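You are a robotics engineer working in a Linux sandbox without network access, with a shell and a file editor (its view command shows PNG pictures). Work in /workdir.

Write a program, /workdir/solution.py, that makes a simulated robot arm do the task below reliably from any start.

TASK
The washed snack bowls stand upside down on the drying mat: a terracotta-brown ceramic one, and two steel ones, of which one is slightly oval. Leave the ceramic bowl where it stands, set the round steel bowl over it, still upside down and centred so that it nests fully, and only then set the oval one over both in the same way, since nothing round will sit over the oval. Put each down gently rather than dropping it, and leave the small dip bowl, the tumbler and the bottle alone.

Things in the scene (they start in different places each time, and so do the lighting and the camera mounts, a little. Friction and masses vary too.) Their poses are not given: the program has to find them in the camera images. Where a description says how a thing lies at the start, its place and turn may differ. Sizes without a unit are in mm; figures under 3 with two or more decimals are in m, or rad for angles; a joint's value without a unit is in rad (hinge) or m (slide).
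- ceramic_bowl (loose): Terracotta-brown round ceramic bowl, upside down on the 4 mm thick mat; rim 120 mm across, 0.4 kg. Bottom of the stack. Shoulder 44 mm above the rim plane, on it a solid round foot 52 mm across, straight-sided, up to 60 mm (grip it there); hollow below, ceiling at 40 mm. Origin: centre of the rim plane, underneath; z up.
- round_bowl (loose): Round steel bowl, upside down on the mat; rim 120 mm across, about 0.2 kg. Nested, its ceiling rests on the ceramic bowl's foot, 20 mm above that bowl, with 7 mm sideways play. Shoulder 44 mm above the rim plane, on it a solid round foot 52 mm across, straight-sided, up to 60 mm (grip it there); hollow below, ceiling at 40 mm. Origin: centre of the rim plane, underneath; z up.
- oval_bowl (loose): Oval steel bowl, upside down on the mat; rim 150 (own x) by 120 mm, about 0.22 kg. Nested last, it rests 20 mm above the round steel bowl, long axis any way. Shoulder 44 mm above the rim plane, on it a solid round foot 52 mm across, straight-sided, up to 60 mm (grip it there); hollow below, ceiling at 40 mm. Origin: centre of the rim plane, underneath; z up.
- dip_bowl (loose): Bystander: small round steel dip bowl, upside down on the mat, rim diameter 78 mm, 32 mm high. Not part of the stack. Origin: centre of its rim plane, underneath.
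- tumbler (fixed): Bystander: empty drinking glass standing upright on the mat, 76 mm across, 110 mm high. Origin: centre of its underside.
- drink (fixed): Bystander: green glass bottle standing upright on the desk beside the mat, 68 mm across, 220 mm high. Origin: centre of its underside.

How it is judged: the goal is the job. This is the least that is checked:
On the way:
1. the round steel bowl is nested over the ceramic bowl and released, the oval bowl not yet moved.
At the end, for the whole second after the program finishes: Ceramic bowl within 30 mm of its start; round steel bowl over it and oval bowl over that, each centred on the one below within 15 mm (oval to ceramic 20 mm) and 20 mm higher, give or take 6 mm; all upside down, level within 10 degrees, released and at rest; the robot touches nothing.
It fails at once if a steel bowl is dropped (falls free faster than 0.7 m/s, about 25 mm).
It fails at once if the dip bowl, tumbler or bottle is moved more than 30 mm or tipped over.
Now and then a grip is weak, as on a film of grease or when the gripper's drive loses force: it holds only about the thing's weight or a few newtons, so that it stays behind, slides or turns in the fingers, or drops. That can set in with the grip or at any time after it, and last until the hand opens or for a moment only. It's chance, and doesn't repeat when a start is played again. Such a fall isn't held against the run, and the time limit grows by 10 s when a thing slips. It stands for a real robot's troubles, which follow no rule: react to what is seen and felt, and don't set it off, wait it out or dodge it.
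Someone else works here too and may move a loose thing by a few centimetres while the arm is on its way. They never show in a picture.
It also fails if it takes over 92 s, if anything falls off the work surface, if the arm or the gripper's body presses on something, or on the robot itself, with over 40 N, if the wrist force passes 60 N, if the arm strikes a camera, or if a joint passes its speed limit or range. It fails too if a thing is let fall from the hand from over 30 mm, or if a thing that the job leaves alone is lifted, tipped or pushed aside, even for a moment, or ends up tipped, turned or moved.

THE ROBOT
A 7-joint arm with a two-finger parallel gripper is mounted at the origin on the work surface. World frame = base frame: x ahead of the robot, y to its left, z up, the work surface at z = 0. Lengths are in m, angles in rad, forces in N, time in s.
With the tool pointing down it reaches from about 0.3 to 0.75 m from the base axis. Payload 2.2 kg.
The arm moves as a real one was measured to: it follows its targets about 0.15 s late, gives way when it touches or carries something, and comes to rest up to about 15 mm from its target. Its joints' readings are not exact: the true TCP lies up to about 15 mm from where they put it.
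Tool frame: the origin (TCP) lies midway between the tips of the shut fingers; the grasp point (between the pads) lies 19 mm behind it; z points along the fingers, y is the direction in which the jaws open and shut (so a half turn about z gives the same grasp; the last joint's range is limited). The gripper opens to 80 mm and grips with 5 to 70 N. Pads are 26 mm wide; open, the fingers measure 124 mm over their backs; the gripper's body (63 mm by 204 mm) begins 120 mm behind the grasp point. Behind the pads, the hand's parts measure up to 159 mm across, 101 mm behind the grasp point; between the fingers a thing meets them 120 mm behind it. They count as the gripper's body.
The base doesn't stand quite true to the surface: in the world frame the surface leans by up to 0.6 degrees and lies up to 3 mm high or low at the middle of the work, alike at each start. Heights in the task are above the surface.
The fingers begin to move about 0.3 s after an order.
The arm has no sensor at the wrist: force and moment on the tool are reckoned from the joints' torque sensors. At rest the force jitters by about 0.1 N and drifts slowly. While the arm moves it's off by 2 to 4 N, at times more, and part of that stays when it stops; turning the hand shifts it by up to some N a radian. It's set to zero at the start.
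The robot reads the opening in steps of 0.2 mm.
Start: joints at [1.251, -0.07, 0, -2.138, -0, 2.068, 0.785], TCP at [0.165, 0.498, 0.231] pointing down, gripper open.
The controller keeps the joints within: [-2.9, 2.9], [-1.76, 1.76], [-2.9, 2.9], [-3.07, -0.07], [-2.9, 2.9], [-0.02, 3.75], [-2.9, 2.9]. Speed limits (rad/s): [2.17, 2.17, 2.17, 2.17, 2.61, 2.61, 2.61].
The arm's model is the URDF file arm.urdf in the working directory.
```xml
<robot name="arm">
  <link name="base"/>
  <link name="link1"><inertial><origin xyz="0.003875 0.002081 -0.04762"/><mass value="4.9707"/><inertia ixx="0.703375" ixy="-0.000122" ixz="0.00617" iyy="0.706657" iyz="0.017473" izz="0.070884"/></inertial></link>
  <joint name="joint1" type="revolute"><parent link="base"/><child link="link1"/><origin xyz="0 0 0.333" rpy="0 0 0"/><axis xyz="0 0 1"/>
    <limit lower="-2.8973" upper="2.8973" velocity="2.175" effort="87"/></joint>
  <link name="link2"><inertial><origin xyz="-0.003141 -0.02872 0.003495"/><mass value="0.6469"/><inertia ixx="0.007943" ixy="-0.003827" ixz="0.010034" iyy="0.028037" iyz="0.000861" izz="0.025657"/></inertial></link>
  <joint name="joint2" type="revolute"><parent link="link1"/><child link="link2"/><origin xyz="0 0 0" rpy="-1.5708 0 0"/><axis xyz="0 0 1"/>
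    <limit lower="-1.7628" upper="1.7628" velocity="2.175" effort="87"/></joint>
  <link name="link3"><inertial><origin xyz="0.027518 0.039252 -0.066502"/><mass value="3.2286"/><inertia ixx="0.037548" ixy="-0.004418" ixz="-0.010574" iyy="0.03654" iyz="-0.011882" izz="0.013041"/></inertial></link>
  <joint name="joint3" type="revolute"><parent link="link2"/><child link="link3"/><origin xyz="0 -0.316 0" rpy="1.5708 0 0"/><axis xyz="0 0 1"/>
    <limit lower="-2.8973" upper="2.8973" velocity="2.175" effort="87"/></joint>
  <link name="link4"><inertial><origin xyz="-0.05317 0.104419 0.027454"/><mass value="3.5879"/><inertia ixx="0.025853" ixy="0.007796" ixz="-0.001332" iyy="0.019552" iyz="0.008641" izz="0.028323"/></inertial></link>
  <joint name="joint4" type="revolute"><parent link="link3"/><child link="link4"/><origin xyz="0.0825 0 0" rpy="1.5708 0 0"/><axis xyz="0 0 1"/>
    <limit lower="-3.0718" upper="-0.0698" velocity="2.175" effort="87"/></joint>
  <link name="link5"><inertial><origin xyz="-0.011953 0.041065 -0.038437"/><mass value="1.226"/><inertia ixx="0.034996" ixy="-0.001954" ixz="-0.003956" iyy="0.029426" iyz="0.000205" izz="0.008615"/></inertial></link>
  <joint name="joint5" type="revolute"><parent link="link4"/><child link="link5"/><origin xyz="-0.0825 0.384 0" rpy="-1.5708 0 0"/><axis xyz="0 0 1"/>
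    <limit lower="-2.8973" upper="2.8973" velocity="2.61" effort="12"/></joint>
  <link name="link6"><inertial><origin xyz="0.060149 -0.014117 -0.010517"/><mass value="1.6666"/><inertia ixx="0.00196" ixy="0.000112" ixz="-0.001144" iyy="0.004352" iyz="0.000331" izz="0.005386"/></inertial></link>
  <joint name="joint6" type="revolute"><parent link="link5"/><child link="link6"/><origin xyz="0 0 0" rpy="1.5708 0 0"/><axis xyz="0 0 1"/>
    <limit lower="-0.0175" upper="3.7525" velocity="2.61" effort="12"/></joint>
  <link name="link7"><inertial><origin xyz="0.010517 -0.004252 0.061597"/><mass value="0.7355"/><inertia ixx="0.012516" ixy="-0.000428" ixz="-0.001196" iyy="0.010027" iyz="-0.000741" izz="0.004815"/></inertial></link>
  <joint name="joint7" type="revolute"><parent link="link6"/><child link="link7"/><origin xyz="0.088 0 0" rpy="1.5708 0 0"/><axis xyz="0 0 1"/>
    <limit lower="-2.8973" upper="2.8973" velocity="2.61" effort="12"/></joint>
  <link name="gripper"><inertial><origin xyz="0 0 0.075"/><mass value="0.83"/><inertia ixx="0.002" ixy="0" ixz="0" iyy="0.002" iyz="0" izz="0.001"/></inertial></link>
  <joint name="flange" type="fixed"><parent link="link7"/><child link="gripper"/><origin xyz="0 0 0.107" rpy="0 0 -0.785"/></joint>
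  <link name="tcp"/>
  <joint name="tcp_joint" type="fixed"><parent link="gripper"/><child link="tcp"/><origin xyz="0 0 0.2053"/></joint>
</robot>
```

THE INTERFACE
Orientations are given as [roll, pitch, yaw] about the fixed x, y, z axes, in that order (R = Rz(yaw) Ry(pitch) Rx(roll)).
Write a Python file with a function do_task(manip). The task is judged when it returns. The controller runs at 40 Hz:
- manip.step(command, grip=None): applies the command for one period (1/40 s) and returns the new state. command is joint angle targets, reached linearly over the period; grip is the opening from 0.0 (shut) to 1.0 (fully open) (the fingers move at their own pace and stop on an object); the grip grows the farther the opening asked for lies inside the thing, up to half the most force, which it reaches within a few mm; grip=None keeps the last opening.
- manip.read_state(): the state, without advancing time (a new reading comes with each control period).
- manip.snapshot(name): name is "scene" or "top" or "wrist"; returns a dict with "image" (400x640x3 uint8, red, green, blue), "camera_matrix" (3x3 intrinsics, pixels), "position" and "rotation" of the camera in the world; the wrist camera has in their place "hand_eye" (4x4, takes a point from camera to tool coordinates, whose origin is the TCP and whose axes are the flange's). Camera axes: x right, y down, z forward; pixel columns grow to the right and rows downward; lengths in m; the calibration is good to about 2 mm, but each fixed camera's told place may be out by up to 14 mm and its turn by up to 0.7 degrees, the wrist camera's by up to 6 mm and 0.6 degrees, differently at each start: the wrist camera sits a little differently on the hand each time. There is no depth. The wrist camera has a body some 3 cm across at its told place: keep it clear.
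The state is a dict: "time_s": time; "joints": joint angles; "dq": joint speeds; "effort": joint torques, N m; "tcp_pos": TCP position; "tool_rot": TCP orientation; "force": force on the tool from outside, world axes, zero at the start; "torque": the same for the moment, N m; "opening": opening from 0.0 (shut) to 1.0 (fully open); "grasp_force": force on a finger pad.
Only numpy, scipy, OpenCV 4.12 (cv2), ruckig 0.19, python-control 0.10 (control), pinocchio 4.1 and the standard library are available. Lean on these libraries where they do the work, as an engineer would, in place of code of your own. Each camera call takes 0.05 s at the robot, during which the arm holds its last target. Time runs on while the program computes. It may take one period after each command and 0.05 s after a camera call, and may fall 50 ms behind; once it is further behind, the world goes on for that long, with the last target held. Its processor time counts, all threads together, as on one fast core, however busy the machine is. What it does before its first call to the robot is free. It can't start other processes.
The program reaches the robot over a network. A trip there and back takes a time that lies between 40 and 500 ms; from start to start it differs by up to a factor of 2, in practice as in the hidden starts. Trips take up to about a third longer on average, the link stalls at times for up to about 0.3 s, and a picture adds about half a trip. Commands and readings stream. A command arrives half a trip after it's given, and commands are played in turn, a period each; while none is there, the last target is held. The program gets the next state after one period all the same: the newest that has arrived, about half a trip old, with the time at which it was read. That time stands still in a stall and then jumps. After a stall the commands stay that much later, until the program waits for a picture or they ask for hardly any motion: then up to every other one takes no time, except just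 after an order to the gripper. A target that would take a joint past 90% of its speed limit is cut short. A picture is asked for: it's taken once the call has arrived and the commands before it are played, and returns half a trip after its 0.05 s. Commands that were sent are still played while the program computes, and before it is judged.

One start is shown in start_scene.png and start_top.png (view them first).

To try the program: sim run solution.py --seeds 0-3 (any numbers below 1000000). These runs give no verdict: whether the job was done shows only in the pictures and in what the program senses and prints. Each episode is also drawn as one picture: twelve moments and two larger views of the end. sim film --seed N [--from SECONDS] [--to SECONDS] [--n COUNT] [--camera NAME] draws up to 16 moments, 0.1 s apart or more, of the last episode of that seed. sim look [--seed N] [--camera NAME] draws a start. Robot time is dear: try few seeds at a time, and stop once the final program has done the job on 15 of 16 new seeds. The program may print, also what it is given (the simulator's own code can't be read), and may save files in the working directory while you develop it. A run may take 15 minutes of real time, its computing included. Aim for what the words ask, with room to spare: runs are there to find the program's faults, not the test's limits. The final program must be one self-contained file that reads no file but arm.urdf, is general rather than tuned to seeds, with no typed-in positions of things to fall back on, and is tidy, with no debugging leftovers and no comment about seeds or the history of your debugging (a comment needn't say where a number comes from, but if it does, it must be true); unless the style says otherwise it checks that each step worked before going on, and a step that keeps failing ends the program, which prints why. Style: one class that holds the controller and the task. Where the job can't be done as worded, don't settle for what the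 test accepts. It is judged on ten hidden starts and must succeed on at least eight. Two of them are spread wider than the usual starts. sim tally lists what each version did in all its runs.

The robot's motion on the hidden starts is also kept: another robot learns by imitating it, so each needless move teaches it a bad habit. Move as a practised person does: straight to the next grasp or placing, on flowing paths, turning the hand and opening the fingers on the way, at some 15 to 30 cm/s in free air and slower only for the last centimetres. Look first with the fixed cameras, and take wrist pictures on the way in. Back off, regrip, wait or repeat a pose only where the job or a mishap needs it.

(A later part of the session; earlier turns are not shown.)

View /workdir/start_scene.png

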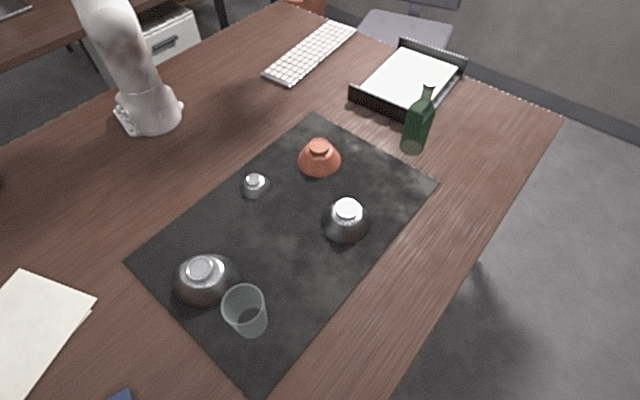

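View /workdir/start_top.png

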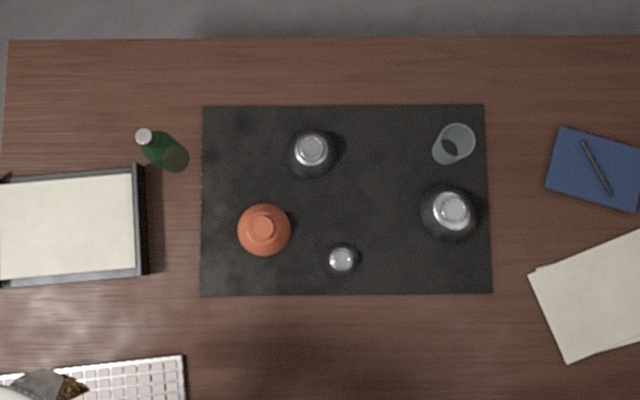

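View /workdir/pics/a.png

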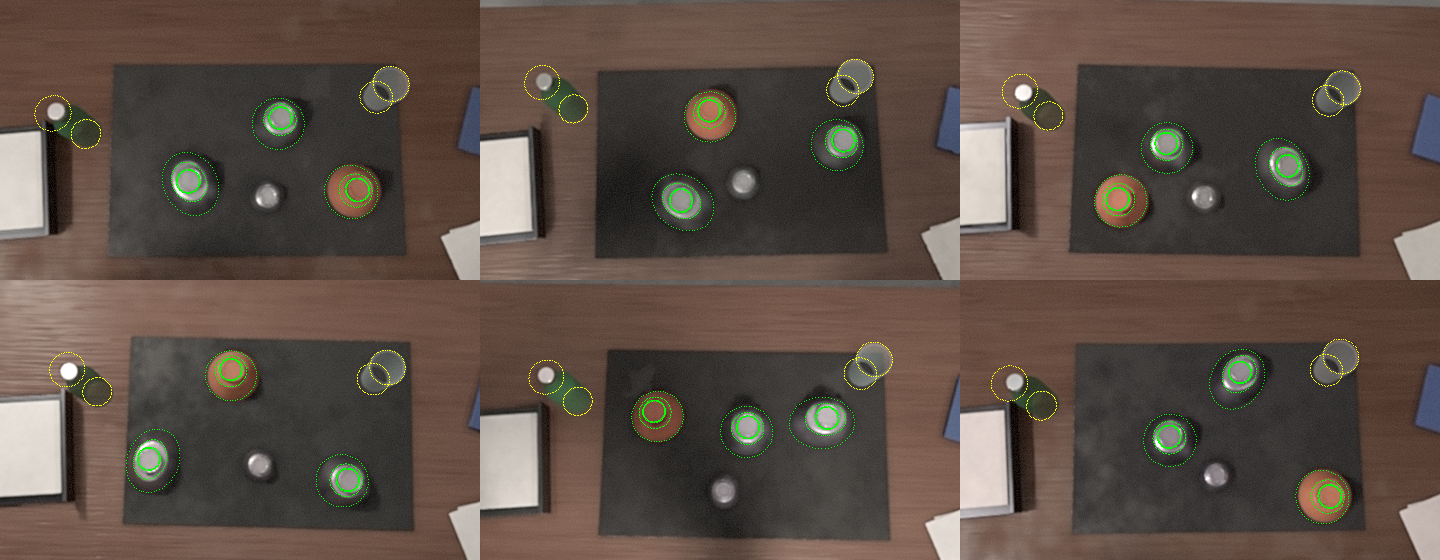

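```bash
cd /workdir; python3 - <<'E'
s=open('solution.py').read()
s=s.replace("""        return pose, on_edge.sum() / max(bare.sum(), 0.4 * len(bare))""","""        glare = ~on_edge & (self.sample(view.image, pixels[None])[0].mean(axis=1) > 240)
        return pose, on_edge.sum() / max((bare & ~glare).sum(), 0.4 * len(bare))""")
open('solution.py','w').write(s)
E
cat > dev/hook.py <<'E'


import pickle as _p
_U=np.array([1e3]*3+[57.3]*3);np.set_printoptions(precision=1,suppress=True,linewidth=170)
class _M:
    def __init__(s,m):s.m=m;s.log=[];s.pics=[];s.loc=[]
    def read_state(s):return s.m.read_state()
    def step(s,q,g):
        r=s.m.step(q,g);s.log.append((q,s.b.ref,g,r,s.b.trim));return r
    def snapshot(s,n):
        r=s.m.snapshot(n);s.pics.append({n:r,'state':s.m.read_state(),'i':len(s.log)});return r
class _B(BowlStacker):
    def say(s,*a):print('%.2f'%s.state['time_s'],*a)
    def calibrate(s,v):
        super().calibrate(v);s.say('mounts',len(s.mounts),s.mounts and (s.mounts[-1]*_U)[:4])
    def fit(s,*a):
        r=super().fit(*a);s.best=max(getattr(s,'best',0),r[1]);return r
    def locate(s,v,n,g,r):
        s.best=0;p=super().locate(v,n,g,r);s.say('locate',n,'sup %.2f'%s.best,*([None] if p is None else [p*_U,'d',((p-g)*_U)[:3],'rel',(np.linalg.inv(s.hand())@s.frame(p))[:3,3]*1e3]))
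        s.manip.loc.append((len(s.manip.pics)-1,v.camera,v.clear.astype(np.uint8),n,g,r,p));return p
    def grasp(s,n):
        r=super().grasp(n);s.say('grasp',r,'open %.1f F %.1f'%(s.opening()*1e3,s.state['grasp_force']),'rel',(np.linalg.inv(s.hand())@s.frame(s.bowls[n]))[:3,3]*1e3);return r
    def lower(s,h,ih,t):
        f=s.push();r=super().lower(h,ih,t);s.say('lower',r,'off',((s.hand()@ih)[:3,3]-t[:3])*1e3,'dF %.1f'%(s.push()-f));return r
def do_task(manip):
    m=_M(manip);b=m.b=_B(m)
    try:b.run()
    finally:
        tag='%03d'%(abs(int(np.sum(m.pics[0]['top']['position'])*1e6))%1000);print('tag',tag,'trip %.2f'%b.trip)
        _p.dump((m.log,m.pics,m.loc),open('data/r%s.pkl'%tag,'wb'))
E
cat > dev/run.sh <<'E'
cd /workdir; cat solution.py dev/hook.py $2 > dev/logged.py; sim run dev/logged.py --seeds $1
E
cat > dev/show.py <<'E'
import sys;sys.path.insert(0,'dev')
from off import *
import matplotlib.pyplot as plt
log,pics,loc=pickle.load(open(f'data/r{sys.argv[1]}.pkl','rb'));b=BowlStacker(Fake(pics[0]));I={}
for i,cam,clear,n,g,r,p in loc:
    im=I.setdefault(i,pics[i]['wrist']['image'].copy())
    if p is not None:draw(b,im,b.view(pics[i]['wrist'],cam),b.bowl_shape(n),p)
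L=list(I.values())
while len(L)%3:L.append(L[0]*0)
cv2.imwrite('pics/a.png',np.vstack([np.hstack(L[k:k+3]) for k in range(0,len(L),3)])[...,::-1])
t=np.array([l[3]['time_s'] for l in log]);X=np.array([l[1] for l in log]);g=lambda k:np.array([l[3][k] for l in log]);P=g('tcp_pos')
f,a=plt.subplots(6,1,figsize=(17,15),sharex=True)
a[0].plot(t,X[:,2],t,P[:,2]);a[1].plot(t,[l[4]*1e3 for l in log]);a[2].plot(t,g('force'));a[3].plot(t,g('opening')*80,t,g('grasp_force'))
V=np.array([pin.computeFrameJacobian(b.model,b.data,q,b.tcp)@v for q,v in zip(g('joints'),g('dq'))]);a[4].plot(t,np.linalg.norm(V[:,:3],axis=1))
R=g('tool_rot');a[5].plot(t,(R[:,0]%(2*np.pi)-np.pi)*57.3,t,R[:,1]*57.3)
for x in a:x.grid()
plt.tight_layout();plt.savefig('pics/b.png')
E
sh dev/run.sh 0
```

```text
seed 0: ran (22.74 s, 0.33 s of it while the program computed)
  peaks (forces smoothed over 0.04 s; joint_speed as a share of its limit): {'wrist_N': 6.28, 'joint_speed': 0.46}
  printed:
    3.85 mounts 1 [-1.9 -2.2  2.6  0.3]
    3.85 locate round sup 0.75 [649.5 -63.5  69.2 160.9  -2.   -0.9] d [  2.7 -12.1   5.2] rel [  5.8  12.8 -53.6]
    5.58 grasp None open 48.3 F 35.0 rel [ 3.3  1.6 10.5]
    7.42 locate round sup 0.70 [ 557.6 -132.5  144.1  160.9   -1.8   -0.6] d [-0.2  2.8 -1.5] rel [ 4.9 -0.7  9. ]
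    7.42 locate ceramic sup 0.77 [ 494.1 -231.1   70.2   -0.    -2.4   -0.7] d [  6.1 -19.1   6.2] rel [ 10.8 116.4 -65. ]
    9.61 lower True off [-1.1  1.  16.6] dF 7.0
    10.38 locate round sup 0.68 [ 496.6 -231.6   87.   160.9   -2.8   -0.2] d [ 3.6 -1.6  0.1] rel [ 5.7 -0.7  7.4]
    13.02 mounts 2 [-2.9 -1.9  1.1  0.3]
    13.02 locate oval sup 0.80 [ 514.5  140.8   68.7 -147.2   -1.    -1.8] d [ 3.5 -9.4  4.7] rel [ 12.6  11.1 -53.9]
    14.74 grasp None open 48.3 F 35.7 rel [ 4.8  3.4 10.7]
    17.27 locate oval sup 0.69 [ 570.6 -152.5  165.7  169.2   -1.6    0.4] d [ 1.5  4.2 -1.7] rel [ 5.6 -0.9  8.9]
    17.27 locate round sup 0.84 [ 498.9 -234.3   89.9  160.9   -2.2   -0.3] d [ 2.3 -2.6  2.9] rel [ 27.6 105.4 -67.2]
    19.56 lower True off [-0.8  1.5 16.9] dF 4.6
    20.28 locate oval sup 0.68 [ 500.7 -234.   107.6  159.2   -2.     1.2] d [ 2.6 -1.2  0.9] rel [ 7.1 -0.7  8.4]
    Both steel bowls are nested over the ceramic one.
    tag 303 trip 0.14
seed 0 drawn, picture: /workdir/pics/film_8_0.png
1 run
```

```bash
cd /workdir; python3 dev/show.py 303
```

View /workdir/pics/film_8_0.png

View /workdir/pics/a.png

View /workdir/pics/b.png

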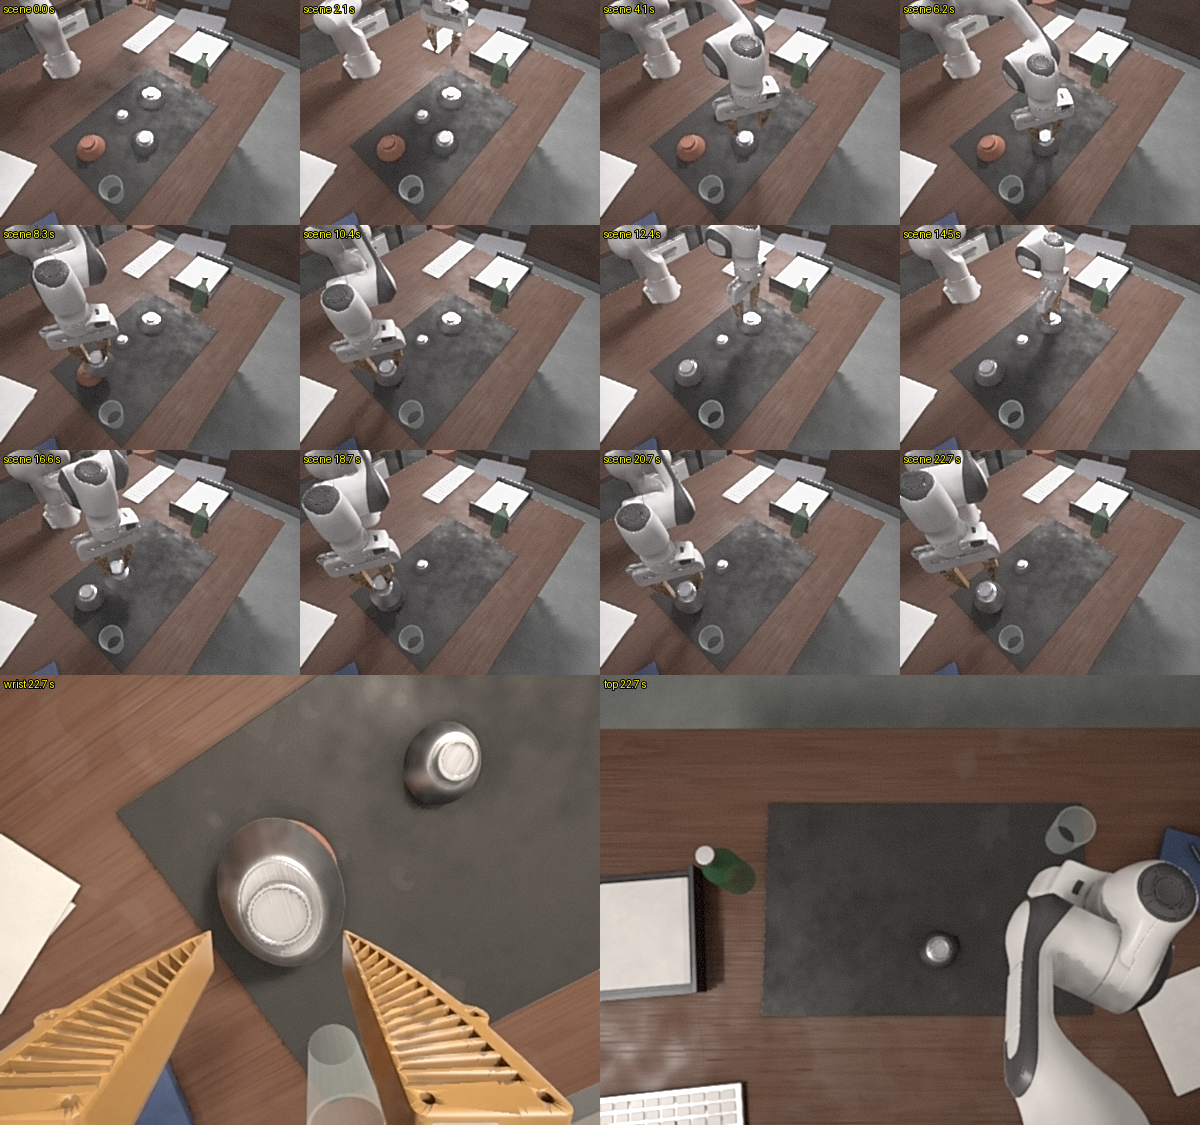

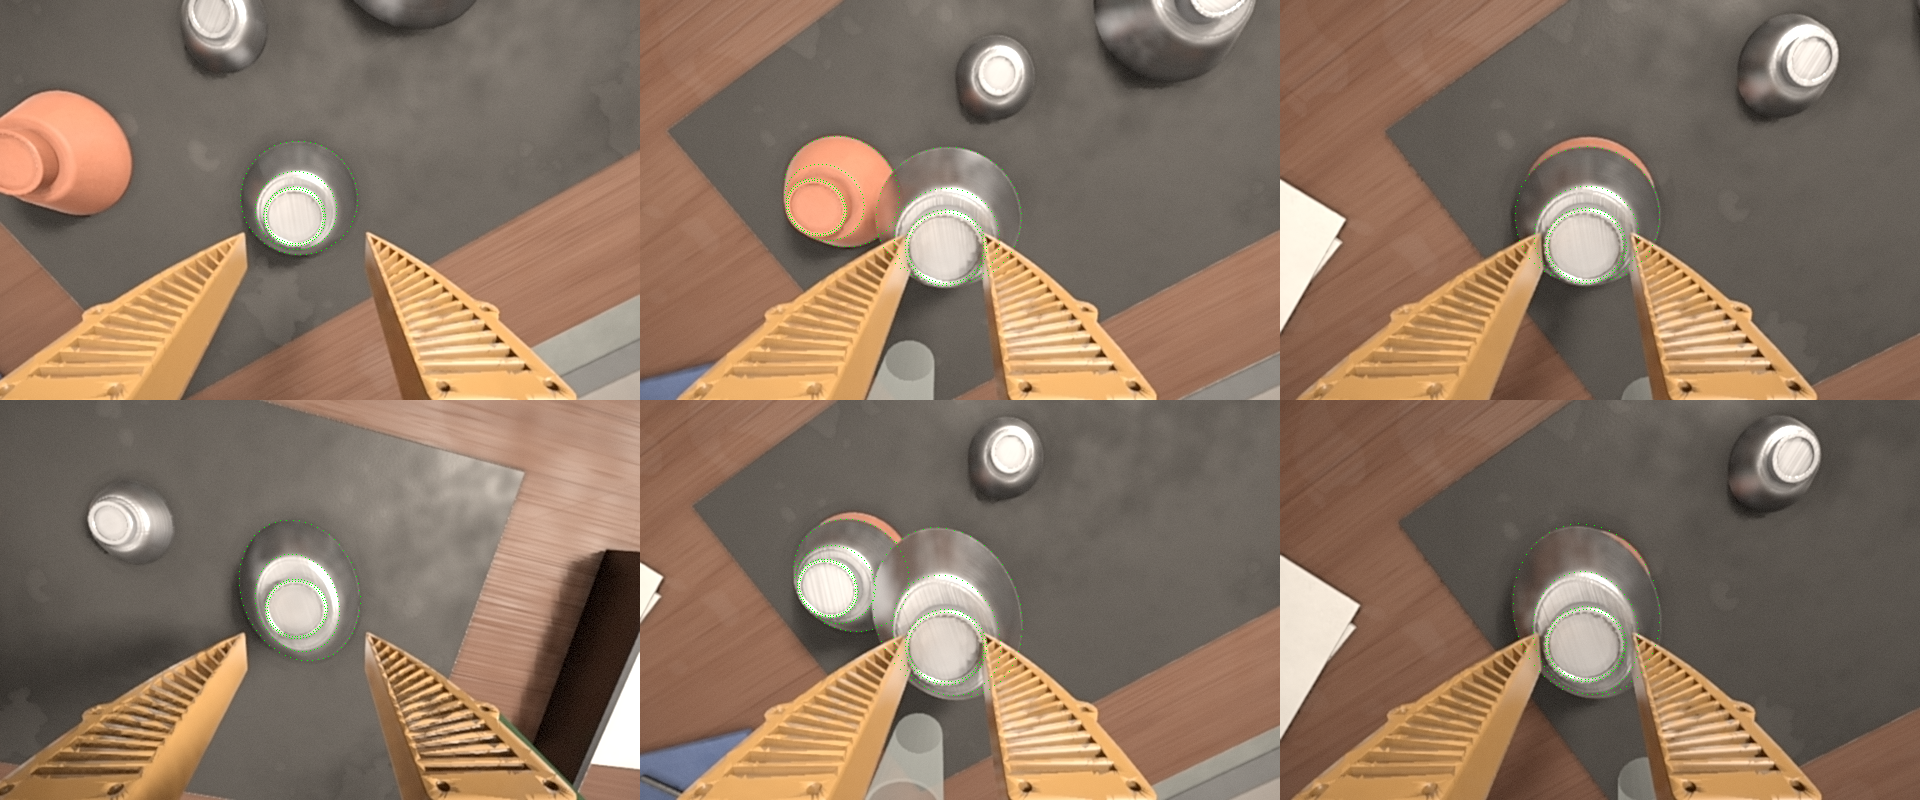

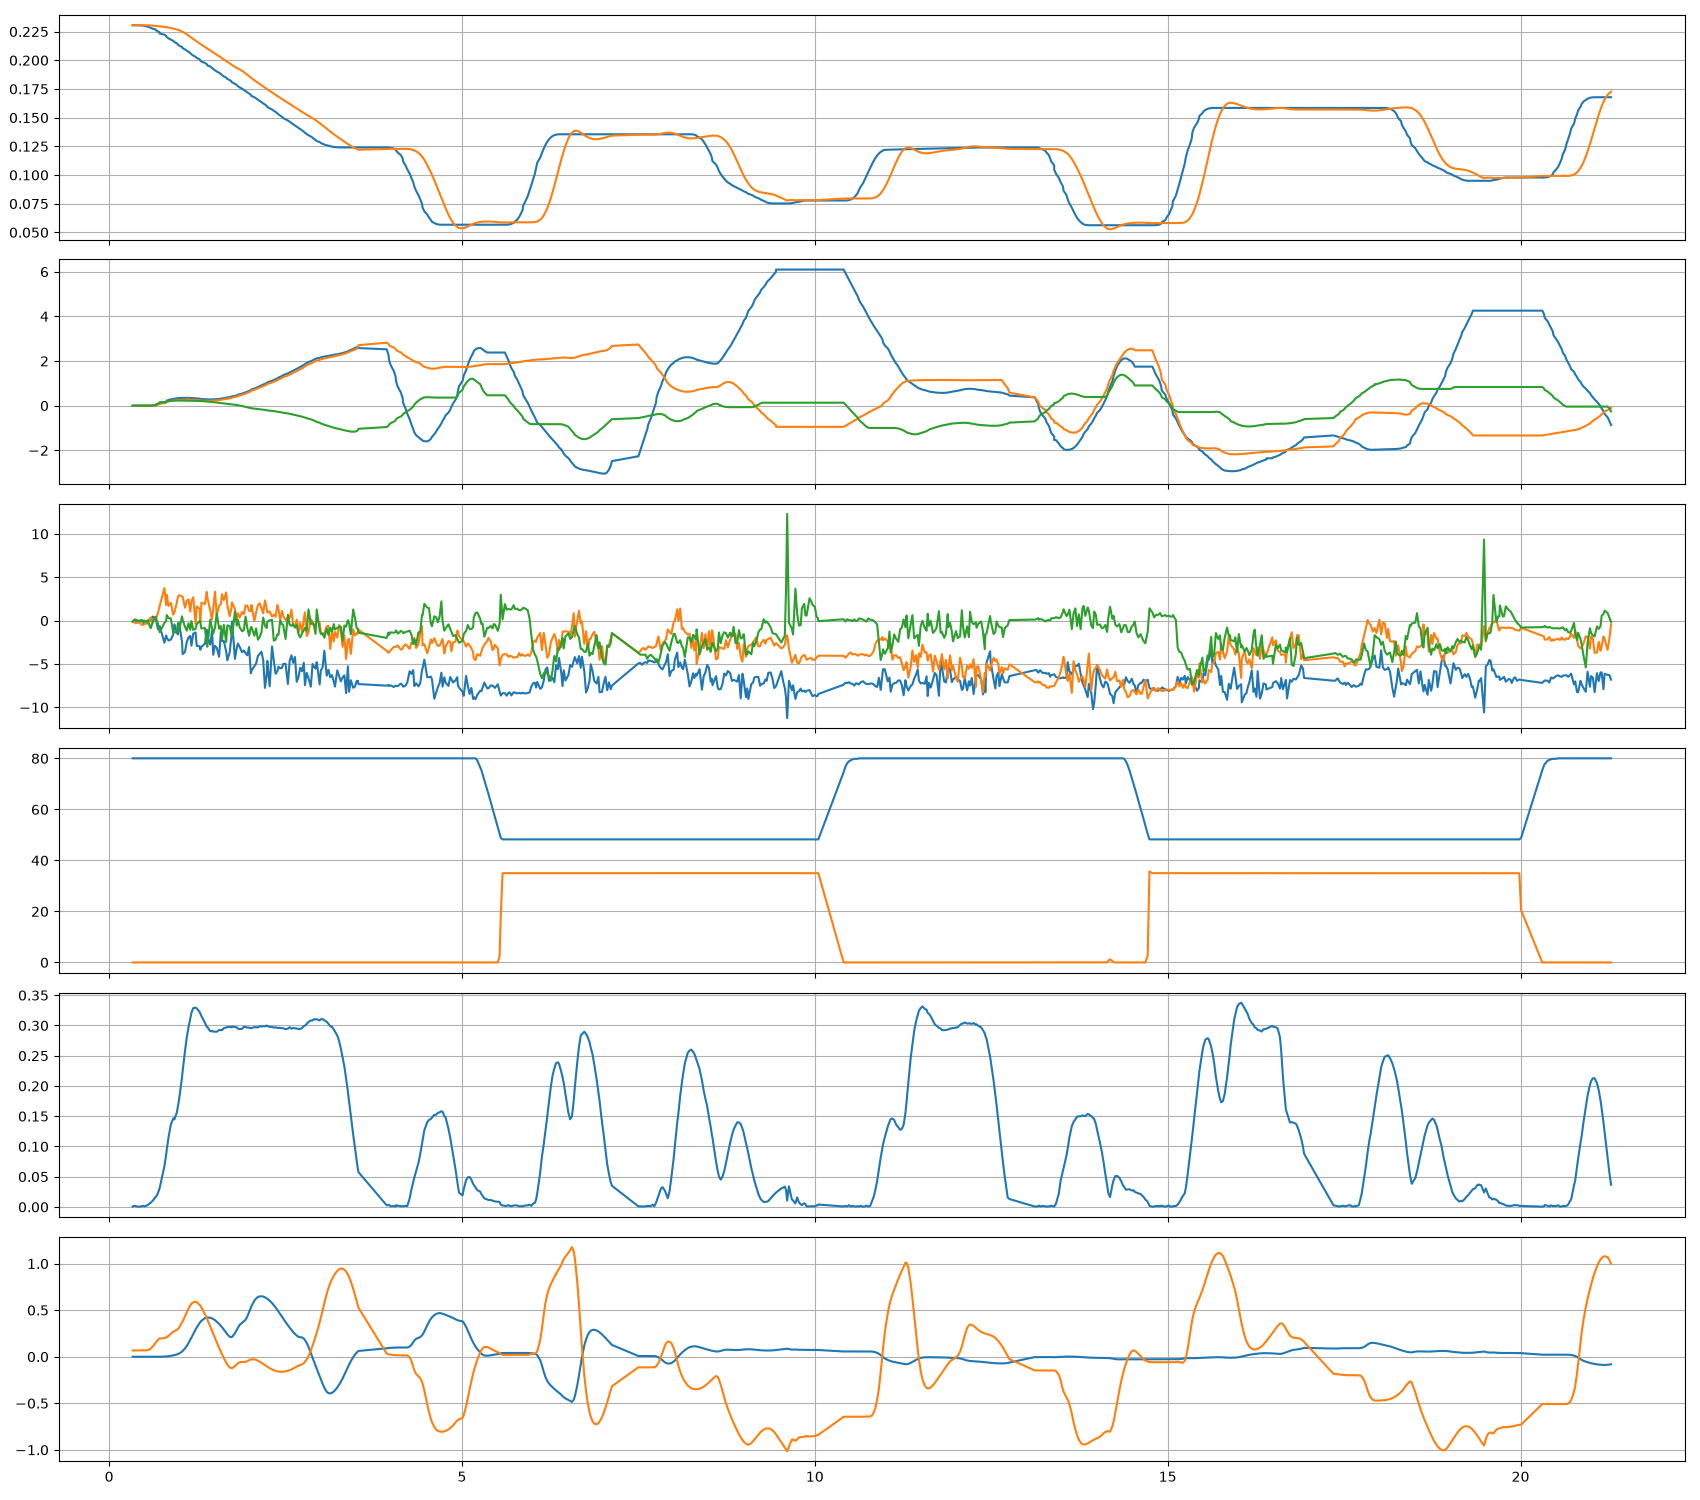

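```bash
cd /workdir; cat > dev/id4.py <<'E'
import pickle,numpy as np,pinocchio as pin,matplotlib.pyplot as plt
from scipy.optimize import least_squares
np.set_printoptions(precision=2,suppress=True,linewidth=170)
M=pin.buildModelFromUrdf('arm.urdf');D=M.createData();F=M.getFrameId('tcp')
def load(f):
    log,pics=pickle.load(open(f,'rb'))[:2];g=lambda k:np.array([l[3][k] for l in log]);t=g('time_s');tc=t.copy()
    cuts=sorted({0,len(log)}|{p['i'] for p in pics})
    for a,b in zip(cuts,cuts[1:]):n=np.arange(b-a)/40;tc[a:b]=n+np.median(t[a:b]-n)
    T=np.arange(t[0],t[-1],.025);it=lambda t,A:np.array([np.interp(T,t,a) for a in A.T]).T
    Q=it(tc,np.array([l[0] for l in log]));Qm=it(t,g('joints'));dq=it(t,g('dq'));w=abs(T[:,None]-t).min(1)<.03;held=np.interp(T,t,g('grasp_force'))>10
    if '303' in f:
        for a,b in((5.55,6.2),(9.55,11),(14.7,15.3),(19.4,21)):w&=~((T>a)&(T<b))
    J=np.array([pin.computeFrameJacobian(M,D,q,F,pin.LOCAL_WORLD_ALIGNED) for q in Qm])
    Mm=np.array([pin.crba(M,D,q).copy() for q in Qm]);C=np.array([pin.rnea(M,D,q,v,0*v)-pin.computeGeneralizedGravity(M,D,q) for q,v in zip(Qm,dq)])
    return Q,Qm,J,Mm,C,w/(1+np.linalg.norm(dq,axis=1)/.25),held
S=[load('data/ex1.pkl'),load('data/r303.pkl')]
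def sim(P,s):
    Q,Qm,J,Mm,C,w,held=s
    n=len(P);q=np.tile(Qm[0],(n,1));v=np.zeros((n,7));out=[];h=.025/2;fr=np.zeros((n,7));I=np.eye(7)
    for i in range(len(Q)):
        out.append(q.copy());j=np.tile(J[i],(n,1,1));j[:,:3]-=P[:,4,None,None]*(pin.skew(np.array([0,0,1.]))@J[i][3:])
        A=j[:,:3].transpose(0,2,1)@j[:,:3];B=J[i][3:].T@J[i][3:];p=P[:,:,None,None]
        K=p[:,0]*A+p[:,1]*B+I*P[:,16:23,None];Dm=p[:,2]*A+p[:,3]*B+I*P[:,23:30,None]
        W=np.linalg.inv(Mm[i]+p[:,6]*I+h*Dm)*h
        for s in range(2):
            u=np.clip(i+s/2-P[:,7],0,len(Q)-2);k=u.astype(int);qd=Q[k]+(u-k)[:,None]*(Q[k+1]-Q[k])
            T=np.einsum('nij,nj->ni',K,qd-q)-np.einsum('nij,nj->ni',Dm,v)-C[i]+fr-np.outer(P[:,15]+P[:,5]*held[i],J[i][2])
            v=v+np.einsum('nij,nj->ni',W,T)
            for it in range(5):
                for a in range(7):
                    f=np.clip(fr[:,a]-v[:,a]/W[:,a,a],-P[:,8+a],P[:,8+a]);v+=W[:,:,a]*(f-fr[:,a])[:,None];fr[:,a]=f
            q=q+h*v
    return np.array(out).transpose(1,0,2)
x0=np.array([750,15,37,2,.2,2,.1,9,.8,1.3,.4,.7,.8,.6,.33,2, 40,30,50,25,35,25,10,4,6,5,5,3,2,1]);sc=np.r_[300,8,20,1,.1,.5,.1,2,[.5]*7,1,x0[16:]*.4]
def res(P):
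    o=[(P-x0)/sc*2]
    for s in S:
        e=(sim(P,s)-s[1])*s[5][:,None];o.append(np.concatenate([e*200,np.einsum('tij,ntj->nti',s[2][:,:3],e)*1000],2).reshape(len(P),-1))
    return np.hstack(o)
def jac(x):
    r=res(np.vstack([x,x+np.diag(sc*.02)]));return ((r[1:]-r[0])/(sc*.02)[:,None]).T
r=least_squares(lambda x:res(x[None])[0],x0,jac,x_scale=sc,max_nfev=25,loss='soft_l1',bounds=(0,np.inf))
print(r.x,r.fun.std());np.save('data/arm.npy',r.x)
E
time python3 dev/id4.py
```

```text
[809.76  17.57  40.18   2.34   0.21   2.4    0.03   9.26   0.67   1.36   0.9    0.62   0.75   0.8    0.43   1.84   8.32  15.9   65.72  23.69  34.9   21.13  11.59   4.23
   5.41   3.8    6.03   3.     1.74   1.73] 0.30491114897760474

real	0m27.059s
user	0m34.386s
sys	0m0.086s
```

```bash
cd /workdir; cat > dev/sur.py <<'E'
import os;os.environ['OMP_NUM_THREADS']=os.environ['OPENBLAS_NUM_THREADS']='1'
import sys;sys.path.insert(0,'.')
from solution import *
from multiprocessing import Pool
np.set_printoptions(precision=1,suppress=True,linewidth=170)
M=pin.buildModelFromUrdf('arm.urdf');D=M.createData();F=M.getFrameId('tcp');P=np.load('data/arm.npy')
class Arm:
    def __init__(s,r):
        s.q=np.array([1.251,-.07,0,-2.138,0,2.068,.785]);s.v=np.zeros(7);s.fr=np.zeros(7);s.f=P[8:15]*r.uniform(.75,1.3,7);s.n=r.integers(5,11);s.c=deque([s.q]*(s.n+3));s.t=0;s.load=P[15]+r.uniform(-.5,.5)
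        s.kq=P[16:23] if r.random()<.5 else np.array([40,30,50,25,35,25,10])
    def read_state(s):
        pin.framesForwardKinematics(M,D,s.q);T=D.oMf[F];return dict(time_s=s.t,joints=s.q,tcp_pos=T.translation.copy(),tool_rot=pin.rpy.matrixToRpy(T.rotation),force=np.zeros(3),opening=1)
    def step(s,c,g):
        s.c.append(c);a=s.c.popleft();h=.0125;J=pin.computeFrameJacobian(M,D,s.q,F,pin.LOCAL_WORLD_ALIGNED);A=J[:3].T@J[:3];B=J[3:].T@J[3:]
        K=P[0]*A+P[1]*B+np.diag(s.kq);Dm=P[2]*A+P[3]*B+np.diag(P[23:30]);W=np.linalg.inv(pin.crba(M,D,s.q)+P[6]*np.eye(7)+h*Dm)*h;C=pin.rnea(M,D,s.q,s.v,0*s.v)-pin.computeGeneralizedGravity(M,D,s.q)
        for qd in(a,(a+s.c[0])/2):
            s.v=s.v+W@(K@(qd-s.q)-Dm@s.v-C+s.fr-s.load*J[2])
            for _ in range(4):
                for k in range(7):
                    f=min(max(s.fr[k]-s.v[k]/W[k,k],-s.f[k]),s.f[k]);s.v+=W[:,k]*(f-s.fr[k]);s.fr[k]=f
            s.q=s.q+h*s.v
        s.t+=DT;r=s.read_state();s.log.append(r['tcp_pos']);return r
KX=np.diag([800.]*3+[17]*3);KQ=np.diag([25.,22,50,24,35,22,11]);FR=np.array([.67,1.36,0,.62,.75,.8,.43]);DX=np.diag([40.]*3+[2.3]*3);DQ=np.diag([4,5.5,4,6,3,1.8,1.7])
class B(BowlStacker):
    def step(self,pose,trim):
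        ff,tg,tw,dyn=self.o
        joints,J=self.solve(pose);d=joints-self.joints
        tq=np.zeros(7);tq[MOVING_JOINTS]=np.linalg.solve(J[:,MOVING_JOINTS],np.r_[self.trim,0,0,0])
        self.sliding=np.clip(self.sliding+(d+tw*(tq-self.tq))/.002,-1,1);self.tq=tq
        K=J.T@KX@J+KQ;v=d/DT;a=(v-self.v)/DT;self.v=v
        self.torque+=.4*(ff*FR*self.sliding+J[2]*1.8+dyn*(pin.crba(M,D,joints)@a+(J.T@DX@J+DQ)@v)-self.torque)
        self.joints,self.ref=joints,pose;self.trail.appendleft(pose)
        self.sm+=(.4 if dyn else 1)*(joints-self.sm)
        self.state=self.manip.step(self.sm+tq+np.linalg.solve(K,self.torque),1)
        t=self.trim;self.update_trim();self.trim=t+tg*(self.trim-t)
def trial(a):
    o,seed=a;r=np.random.default_rng(seed);m=Arm(r);m.log=[];b=B(m);b.o=o;b.tq=b.v=np.zeros(7);b.sm=b.joints.copy();b.trip=m.n/40
    p=lambda:np.r_[r.uniform(.4,.7),r.uniform(-.25,.25),.125,r.uniform(-1,2),0,0]
    b.follow(b.blend((p()-b.ref,.3,0)));b.hold(.2);b.hold(b.trip);x=m.log[-1];b.hold(.15);st=np.linalg.norm(m.log[-1]-x)
    m.log=[];b.follow(b.blend((np.r_[r.normal(0,.012,2),0,0,0,0],.2,.02),(-.06*UP,.15,.025),(-.012*UP,.04,0)));b.hold(b.trip+.55);L=np.array(m.log)-b.ref[:3]
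    out=[st,np.linalg.norm(L[-1,:2]),abs(L[-1,2]),L[-1,2]-L[:,2].min()]
    g=p()+.01*UP;d=b.heading(b.bearing(g-b.ref))*.11;b.follow(b.blend((.08*UP,.25,.045),(g-d-b.ref-.08*UP,.3,0)));b.hold(.5)
    m.log=[];b.follow(b.blend((d,.22,.012),(-.052*UP,.12,.016),(-.018*UP,.03,0)));b.hold(.6);L=np.array(m.log)-b.ref[:3]-[0,0,.006]
    return out+[np.linalg.norm(L[np.argmax(L[:,2]<z),:2]) for z in(.04,.015,0)]
if __name__=='__main__':
  with Pool(4) as pl:
    for o in[(0,1,0,0),(.9,1,1,0),(.9,1,0,0),(.6,1,0,0),(.9,0,0,0),(.9,0,0,1),(.9,.5,0,1),(.9,1,0,1),(.7,1,0,1),(.9,1,.2,1),(.7,1,.3,1),(.8,1,0,.6)]:
        R=np.array(pl.map(trial,[(o,s) for s in range(40)]))*1e3;print(o,R.mean(0),R.max(0))
E
time python3 dev/sur.py
```

```text
(0, 1, 0, 0) [0.9 0.9 1.2 0.5 4.5 3.6 4.3] [  1.5   2.2   2.7   1.4  10.3   8.3 109.7]
(0.9, 1, 1, 0) [1.  0.9 1.1 1.1 1.8 1.4 0.7] [1.8 1.7 3.3 3.  3.6 3.1 1.7]
(0.9, 1, 0, 0) [1.  1.1 1.3 0.5 1.8 1.4 0.9] [1.7 2.4 3.7 1.7 3.1 3.1 2. ]
(0.6, 1, 0, 0) [1.  0.9 1.  0.5 2.5 1.9 1. ] [1.7 2.5 3.1 1.4 5.2 3.9 1.8]
(0.9, 0, 0, 0) [0.7 1.2 1.7 0.1 1.8 1.5 1.2] [1.3 2.4 3.1 0.5 2.8 2.6 2.3]
(0.9, 0, 0, 1) [0.1 0.6 0.5 0.  0.6 0.5 0.5] [0.4 1.4 1.5 0.  1.4 1.2 1.1]
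(0.9, 0.5, 0, 1) [0.1 0.9 0.7 0.  0.8 0.7 0.7] [0.4 1.9 1.3 0.  2.1 1.5 1.6]
(0.9, 1, 0, 1) [0.2 0.6 0.8 0.  1.1 0.9 0.7] [0.4 1.5 1.7 0.  2.4 1.9 1.5]
(0.7, 1, 0, 1) [0.2 0.5 0.8 0.  1.3 1.  0.7] [0.5 1.5 1.9 0.  3.5 2.8 1.6]
(0.9, 1, 0.2, 1) [0.2 0.6 0.8 0.  1.  0.9 0.7] [0.4 1.9 1.8 0.  1.9 1.9 1.5]
(0.7, 1, 0.3, 1) [0.2 0.5 0.8 0.  1.3 1.  0.7] [0.5 1.9 2.1 0.  3.2 2.5 1.4]
(0.8, 1, 0, 0.6) [0.3 0.7 0.5 0.  1.2 1.  0.6] [0.7 1.8 1.2 0.2 3.2 2.5 1.2]

real	0m19.481s
user	1m5.235s
sys	0m0.162s
```

```bash
cd /workdir; cat > dev/p.py <<'E'
def patch(pairs):
    s=open('solution.py').read()
    for a,b in pairs:
        if isinstance(a,tuple):
            i=s.index(a[0]);j=s.index(a[1],i);s=s[:i]+b+s[j:]
        else:
            assert s.count(a)==1,(s.count(a),a);s=s.replace(a,b)
    open('solution.py','w').write(s)
E
PYTHONPATH=dev python3 - <<'E'
from p import patch
patch([
(("TOOL_STIFFNESS =","MOVING_JOINTS ="),'''TOOL_STIFFNESS = np.diag([800., 800, 800, 17, 17, 17])
TOOL_DAMPING = np.diag([40., 40, 40, 2.3, 2.3, 2.3])
JOINT_STIFFNESS = np.diag([25., 22, 50, 24, 35, 22, 11])
JOINT_DAMPING = np.diag([4., 5.5, 4, 6, 3, 1.8, 1.5])
FRICTION = np.array([0.6, 1.2, 0, 0.55, 0.65, 0.7, 0.36])
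HAND_LOAD, BOWL_LOAD = 1.8, 2.1
'''),
("# Arm model, roughly fitted to a recorded motion; used only to feed friction and load forward.","# Arm model, roughly fitted to recorded motion; used only as feed-forward."),
("SQUEEZE = 0.040\n","SQUEEZE = 0.038\nEMPTY = 0.045                           # the soft fingers read about 48 mm on a foot\n"),
("        self.torque = np.zeros(7)\n","        self.speeds = np.zeros(7)\n        self.command = self.joints.copy()\n"),
(("    def step(self","        if self.state[\"time_s\"] == before"),'''    def step(self, pose, trim):
        """Command one period, with the arm's dynamics fed forward and what is left trimmed out."""
        joints, jacobian = self.solve(pose)
        speeds = (joints - self.joints) / DT
        self.sliding = np.clip(self.sliding + speeds * DT / 0.002, -1, 1)
        torque = (pin.crba(self.model, self.data, joints) @ np.clip((speeds - self.speeds) / DT, -5, 5)
                  + (jacobian.T @ TOOL_DAMPING @ jacobian + JOINT_DAMPING) @ speeds
                  + FRICTION * self.sliding + jacobian[2] * (HAND_LOAD + BOWL_LOAD * self.holding))
        lead = np.linalg.solve(jacobian.T @ TOOL_STIFFNESS @ jacobian + JOINT_STIFFNESS, torque)
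        lead += np.linalg.pinv(jacobian, 0.01)[:, :3] @ self.trim
        self.command = self.command + 0.4 * (joints + lead - self.command)
        self.joints, self.speeds, self.ref = joints, speeds, pose
        self.trail.appendleft(pose)
        before = self.state["time_s"]
        self.state = self.manip.step(self.command, self.jaws / FULL_OPENING)
'''),
("lag = self.trip + 0.17","lag = self.trip + 0.11"),
("gain = 0.6 / lag","gain = 0.4 / lag"),
("settle=0.2","settle=0.15"),
(("        goal[:3] -= GRIP_DEPTH * self","        self.holding = True\n        return None"),'''        axis = np.r_[self.frame(goal)[:3, 2], 0, 0, 0]
        shift = goal - self.ref
        path = self.blend((shift * (1 - UP), 0.2, 0.02), (shift * UP, 0.15, 0.025),
                          (-GRIP_DEPTH * axis, 0.05, 0))
        limit = self.push() + 10
        clear = self.follow(path[:-8], lambda: self.push() > limit)
        if clear:
            self.jaws = SQUEEZE         # the fingers start late: just after the hand arrives
            clear = self.follow(path[-8:], lambda: self.push() > limit)
        if not clear:
            return "was in the way of the fingers"
        self.hold(1.5, lambda: self.opening() < 0.072)
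        self.hold(1.0, lambda: self.state["grasp_force"] > 20 or self.opening() < EMPTY, trim=False)
        if not EMPTY < self.opening() < FOOT_WIDTH + 0.003:
            return "was not caught by its foot"
        if self.state["grasp_force"] < 15:
            return "was gripped too weakly"
'''),
(("        unloaded = self.push()","    def release"),'''        unloaded = deque([self.push()], maxlen=16)      # the reading shifts when the arm moves

        def gap():
            return self.state["tcp_pos"][2] - goal[2]

        def stop():
            far = gap() > 0.007
            if far:
                unloaded.append(self.push())
            return self.lost() or self.push() - np.median(unloaded) > (7 if far else 3.5)

        path = self.blend((shift * (1 - UP), 0.22, 0.035), ((shift[2] + 0.012) * UP, 0.12, 0.016),
                          (-0.020 * UP, 0.03, 0))
        bears = (not self.follow(path, stop)
                 or not self.hold(self.trip + 0.1, stop, trim=False)
                 or not self.follow(self.blend((-0.016 * UP, 0.015, 0)), stop, trim=False))
        return bears and -0.016 < gap() < 0.010

'''),
("self.opening() < FOOT_WIDTH - 0.006","self.opening() < EMPTY"),
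(("        around_foot =","            self.holding = True\n            raise"),'''        if self.state["grasp_force"] > 3 and self.hold(2.0, lambda: self.opening() > 0.06
                                                       and self.state["grasp_force"] < 20, trim=False):
'''),
(('        """Expect a lost bowl',"        self.jaws, self.holding = FULL_OPENING, False\n        self.brake"),'''        """Expect a lost bowl below where the fingers were found empty: on the mat or another bowl."""
        pose = self.pose(self.hand() @ in_hand)
        height = max((other[2] + NEST_RISE for key, other in self.bowls.items()
                      if key != name and np.linalg.norm((other - pose)[:2]) < 0.12),
                     default=self.bowls["ceramic"][2])
        self.bowls[name] = np.r_[pose[:2], height, pose[3], 0, 0]
'''),
("for rise in (0, 0.02, 0.04)]","for rise in (-0.04, -0.02, 0, 0.02, 0.04)]"),
('''        self.approach(name, base)
        for _ in range(TRIES):
''','''        self.approach(name, base)
        if base == "ceramic":           # all still stand on the mat, whose height is now known
            for pose in self.bowls.values():
                pose[2] = self.bowls[name][2]
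        for _ in range(TRIES):
'''),
("lift = max(0, height - self.ref[2]) * UP","lift = np.r_[0, 0, max(0, height - self.ref[2]), 0, -self.ref[4:]]"),
("Rise to a height and go","Rise and level the hand, then go"),
("0.55 * lift[2]","0.65 * lift[2]"),
("(goals[best] - start, 0.3, 0)","(goals[best] - start, 0.28, 0)"),
('''        for _ in range(TRIES):
            in_hand = np''','''        stand_off = 0.0
        for _ in range(TRIES):
            in_hand = np'''),
("self.carry(base)","self.carry(base, stand_off)"),
("def carry(self, base)","def carry(self, base, stand_off)"),
("over - LOOK_DISTANCE * self.heading(way_in),","over - (LOOK_DISTANCE + stand_off) * self.heading(way_in) + stand_off * UP,"),
("self.bowls[base], 0.08)","self.bowls[base], 0.08 + stand_off)"),
('''is not to be seen"
''','''is not to be seen"
                stand_off += 0.025
'''),
])
E
sh dev/run.sh 1-4
```

```text
seed 1: ran (23.42 s, 0.38 s of it while the program computed)
  peaks (forces smoothed over 0.04 s; joint_speed as a share of its limit): {'wrist_N': 4.69, 'joint_speed': 0.53}
  printed:
    4.44 mounts 1 [-1.8  3.7  1.4  0.1]
    4.44 locate round sup 0.90 [ 596.2 -244.1   69.1  144.4   -1.8   -0.4] d [ 19.7 -32.8   5.1] rel [ -3.2 -33.1 -54.8]
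    6.38 grasp None open 48.3 F 35.0 rel [ 1.6 -2.8 11.3]
    8.65 locate round sup 0.84 [640.4 -22.8 148.  144.7  -1.7  -0.3] d [-1.5  3.6 -1. ] rel [ 3.3  0.7 10.3]
    8.65 locate ceramic sup 0.63 [672.9  53.4  68.2   0.   -1.   -0.3] d [ 22.9 -28.6  -0.9] rel [ 82.4  26.  -69.4]
    10.72 lower True off [-3.6  0.5 20.4] dF 3.9
    11.66 locate round sup 0.83 [672.9  53.9  90.9 144.7  -1.2  -0.9] d [ 3.6 -0.   2.3] rel [2.2 1.4 8.2]
    13.93 mounts 2 [-1.7  3.9  1.4  0.1]
    13.93 locate oval sup 0.88 [474.4 129.3  67.   57.6  -1.   -0.2] d [ 22.3 -17.7  -2.1] rel [ 12.4 -28.  -61.7]
    15.88 grasp None open 48.1 F 24.7 rel [ 1.8  0.4 13.3]
    17.78 locate oval sup 0.75 [576.5  95.7 174.   53.6  -0.2  -0.8] d [-0.7 -0.   0.6] rel [ 1.3  0.9 13.9]
    17.78 locate round sup 0.85 [673.1  54.5  91.2 144.7  -1.2  -1.3] d [0.2 0.7 0.4] rel [ 34.  -99.2 -68.4]
    19.97 lower True off [-4.  -1.3 16.9] dF 4.2
    20.86 locate oval sup 0.81 [672.3  53.1 109.   53.6  -0.3  -1.1] d [ 3.1 -0.2  0.9] rel [-0.2  1.8 10.7]
    Both steel bowls are nested over the ceramic one.
    tag 769 trip 0.23
seed 2: ran (21.24 s, 0.29 s of it while the program computed)
  peaks (forces smoothed over 0.04 s; joint_speed as a share of its limit): {'wrist_N': 9.76, 'joint_speed': 0.26}; upsets: ['round_bowl was moved 19 mm at 2.4 s']
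  printed:
    3.38 mounts 1 [-3.3 -1.2 -0.8 -0.3]
    3.38 locate round sup 0.67 [ 610.7   94.8   70.3 -178.6   -1.4   -1.3] d [ 15.8 -20.8   6.3] rel [ -6.5 -19.1 -53.6]
    5.02 grasp None open 48.3 F 35.0 rel [ 1.9 -2.6 11.7]
    6.63 locate round sup 0.78 [ 552.3  150.4  151.6 -178.5   -1.4   -1.4] d [-2.   2.5 -0.8] rel [ 3.7  0.1 10.9]
    6.63 locate ceramic sup 0.68 [465.9 205.5  66.2   0.   -1.2  -0.8] d [ -4.1 -14.5  -4.1] rel [ 28.6  99.6 -74.5]
    8.46 lower True off [ 0.1  0.2 23.3] dF 5.7
    9.22 locate round sup 0.81 [ 468.4  206.8   90.9 -178.4   -1.9   -0.9] d [2.4 1.1 1.5] rel [ 2.9  0.7 10. ]
    11.91 mounts 2 [-3.6 -1.3 -1.2 -0.2]
    11.91 locate oval sup 0.78 [ 544.1 -169.7   68.7 -151.6   -1.6   -0.8] d [ -4.5 -14.7  -1.6] rel [ -4.6   2.3 -60.3]
    13.48 grasp None open 48.8 F 20.6 rel [ 1.5 -3.5 12. ]
    15.82 locate oval sup 0.82 [ 492.2  104.4  173.4 -151.3   -1.4   -0.8] d [-2.2  4.7 -0.1] rel [ 5.2  0.  11.9]
    15.82 locate round sup 0.80 [ 465.6  201.    87.9 -178.4   -0.4   -1.6] d [-2.8 -5.7 -3. ] rel [ 88.3  56.1 -73.5]
    17.78 lower True off [-0.9 -0.4 21.5] dF 4.4
    18.64 locate oval sup 0.77 [ 468.7  202.4  111.  -151.1   -0.8   -1.3] d [4.  1.8 1.5] rel [ 4.4  0.5 10.9]
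    Both steel bowls are nested over the ceramic one.
    tag 500 trip 0.14
seed 3: ran (23.24 s, 0.28 s of it while the program computed)
  peaks (forces smoothed over 0.04 s; joint_speed as a share of its limit): {'wrist_N': 6.44, 'joint_speed': 0.47}; upsets: ['round_bowl was moved 25 mm at 2.8 s']
  printed:
    4.18 mounts 1 [ 1.4 -0.4  3.   0. ]
    4.18 locate round sup 0.79 [ 438.6 -162.5   67.3   93.8   -1.3    0.1] d [-13.   16.8   3.3] rel [ 21.   16.4 -55.5]
    6.10 grasp None open 48.4 F 35.0 rel [-1.2 -0.6 11.4]
    8.47 locate round sup 0.74 [617.8   8.2 151.1  93.8  -1.4   0.2] d [1.1 4.5 0.5] rel [ 3.4 -0.2 11.9]
    8.47 locate ceramic sup 0.78 [693.3  79.9  66.8   0.   -1.4  -0.6] d [ 1.3 -2.1 -0.5] rel [ 95.5 -49.5 -72.1]
    10.49 lower True off [-4.1 -0.6 22.4] dF 6.5
    11.41 locate round sup 0.72 [692.3  79.1  89.3  93.9  -1.   -0. ] d [ 3.  -0.2  0.1] rel [1.8 0.8 7.8]
    13.82 mounts 2 [ 1.2 -0.5  2.8 -0. ]
    13.82 locate oval sup 0.79 [489.4 262.7  67.6 169.7   0.4  -0.1] d [1.7 5.4 0.3] rel [ 16.4   4.7 -58.1]
    15.46 grasp None open 48.8 F 24.6 rel [ 1.9  0.6 12.3]
    17.59 locate oval sup 0.72 [617.2 154.8 173.2 166.1  -0.2  -1.2] d [-0.1  0.1  1. ] rel [ 1.9  0.6 13.4]
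    17.59 locate round sup 0.72 [693.8  80.6  92.8  93.9  -1.1  -0.7] d [1.6 1.5 3.5] rel [ 37.8 -99.9 -66.9]
    19.77 lower True off [-3.  -1.5 16.2] dF 4.6
    20.67 locate oval sup 0.82 [693.1  79.6 110.2 166.6  -1.   -1.2] d [2.3 0.5 1.2] rel [ 0.6  1.4 11. ]
    Both steel bowls are nested over the ceramic one.
    tag 074 trip 0.24
seed 4: ran (23.03 s, 0.3 s of it while the program computed)
  peaks (forces smoothed over 0.04 s; joint_speed as a share of its limit): {'wrist_N': 6.32, 'joint_speed': 0.51}
  printed:
    3.79 mounts 1 [ 1.5 -0.3 -4.7  0.2]
    3.79 locate round sup 0.83 [597.2 -12.3  70.1 146.7  -1.1  -0.9] d [ 21.  -12.8   6.1] rel [  3.5 -22.5 -53.7]
    5.79 grasp None open 48.3 F 35.0 rel [ 0.8 -1.9 11.7]
    7.70 locate round sup 0.71 [610.1 102.5 151.9 124.1  -1.2  -1.1] d [-0.6  2.9 -1. ] rel [ 2.6  0.4 10.6]
    7.70 locate ceramic sup 0.79 [622.7 198.3  68.6   0.   -0.7  -0.9] d [11.7 -9.7 -1.5] rel [ 82.8  54.2 -72.7]
    9.65 lower True off [-3.4 -0.5 21.1] dF 7.5
    10.52 locate round sup 0.76 [622.2 198.4  91.1 124.5  -0.8  -1.3] d [2.9 0.6 1.4] rel [1.3 0.9 8.4]
    13.23 mounts 2 [ 1.4 -0.2 -4.6  0.2]
    13.23 locate oval sup 0.84 [ 618.2 -193.    68.6   95.1   -1.5   -0. ] d [ 20.6 -20.5  -1.5] rel [  7.  -25.3 -59.9]
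    15.16 grasp None open 48.4 F 35.0 rel [ 1.9 -3.1 11.9]
    17.68 locate oval sup 0.71 [627.2  92.1 171.8  92.8  -1.9  -1.8] d [-1.7  3.8 -1.7] rel [ 3.6  0.7 10.2]
    17.68 locate round sup 0.85 [617.5 195.   87.4 124.5  -0.5  -0.9] d [-4.8 -3.5 -3.7] rel [ 75.2  75.6 -73.8]
    19.63 lower True off [-3.5 -1.  20.3] dF 5.0
    20.48 locate oval sup 0.67 [618.1 195.3 111.3  96.5  -0.6  -1.9] d [4.1 1.4 3.5] rel [3.  1.1 9.9]
    Both steel bowls are nested over the ceramic one.
    tag 997 trip 0.22
seed 1 drawn, picture: /workdir/pics/film_12_1.png
seed 2 drawn, picture: /workdir/pics/film_12_2.png
seed 3 drawn, picture: /workdir/pics/film_12_3.png
seed 4 drawn, picture: /workdir/pics/film_12_4.png
4 run
```

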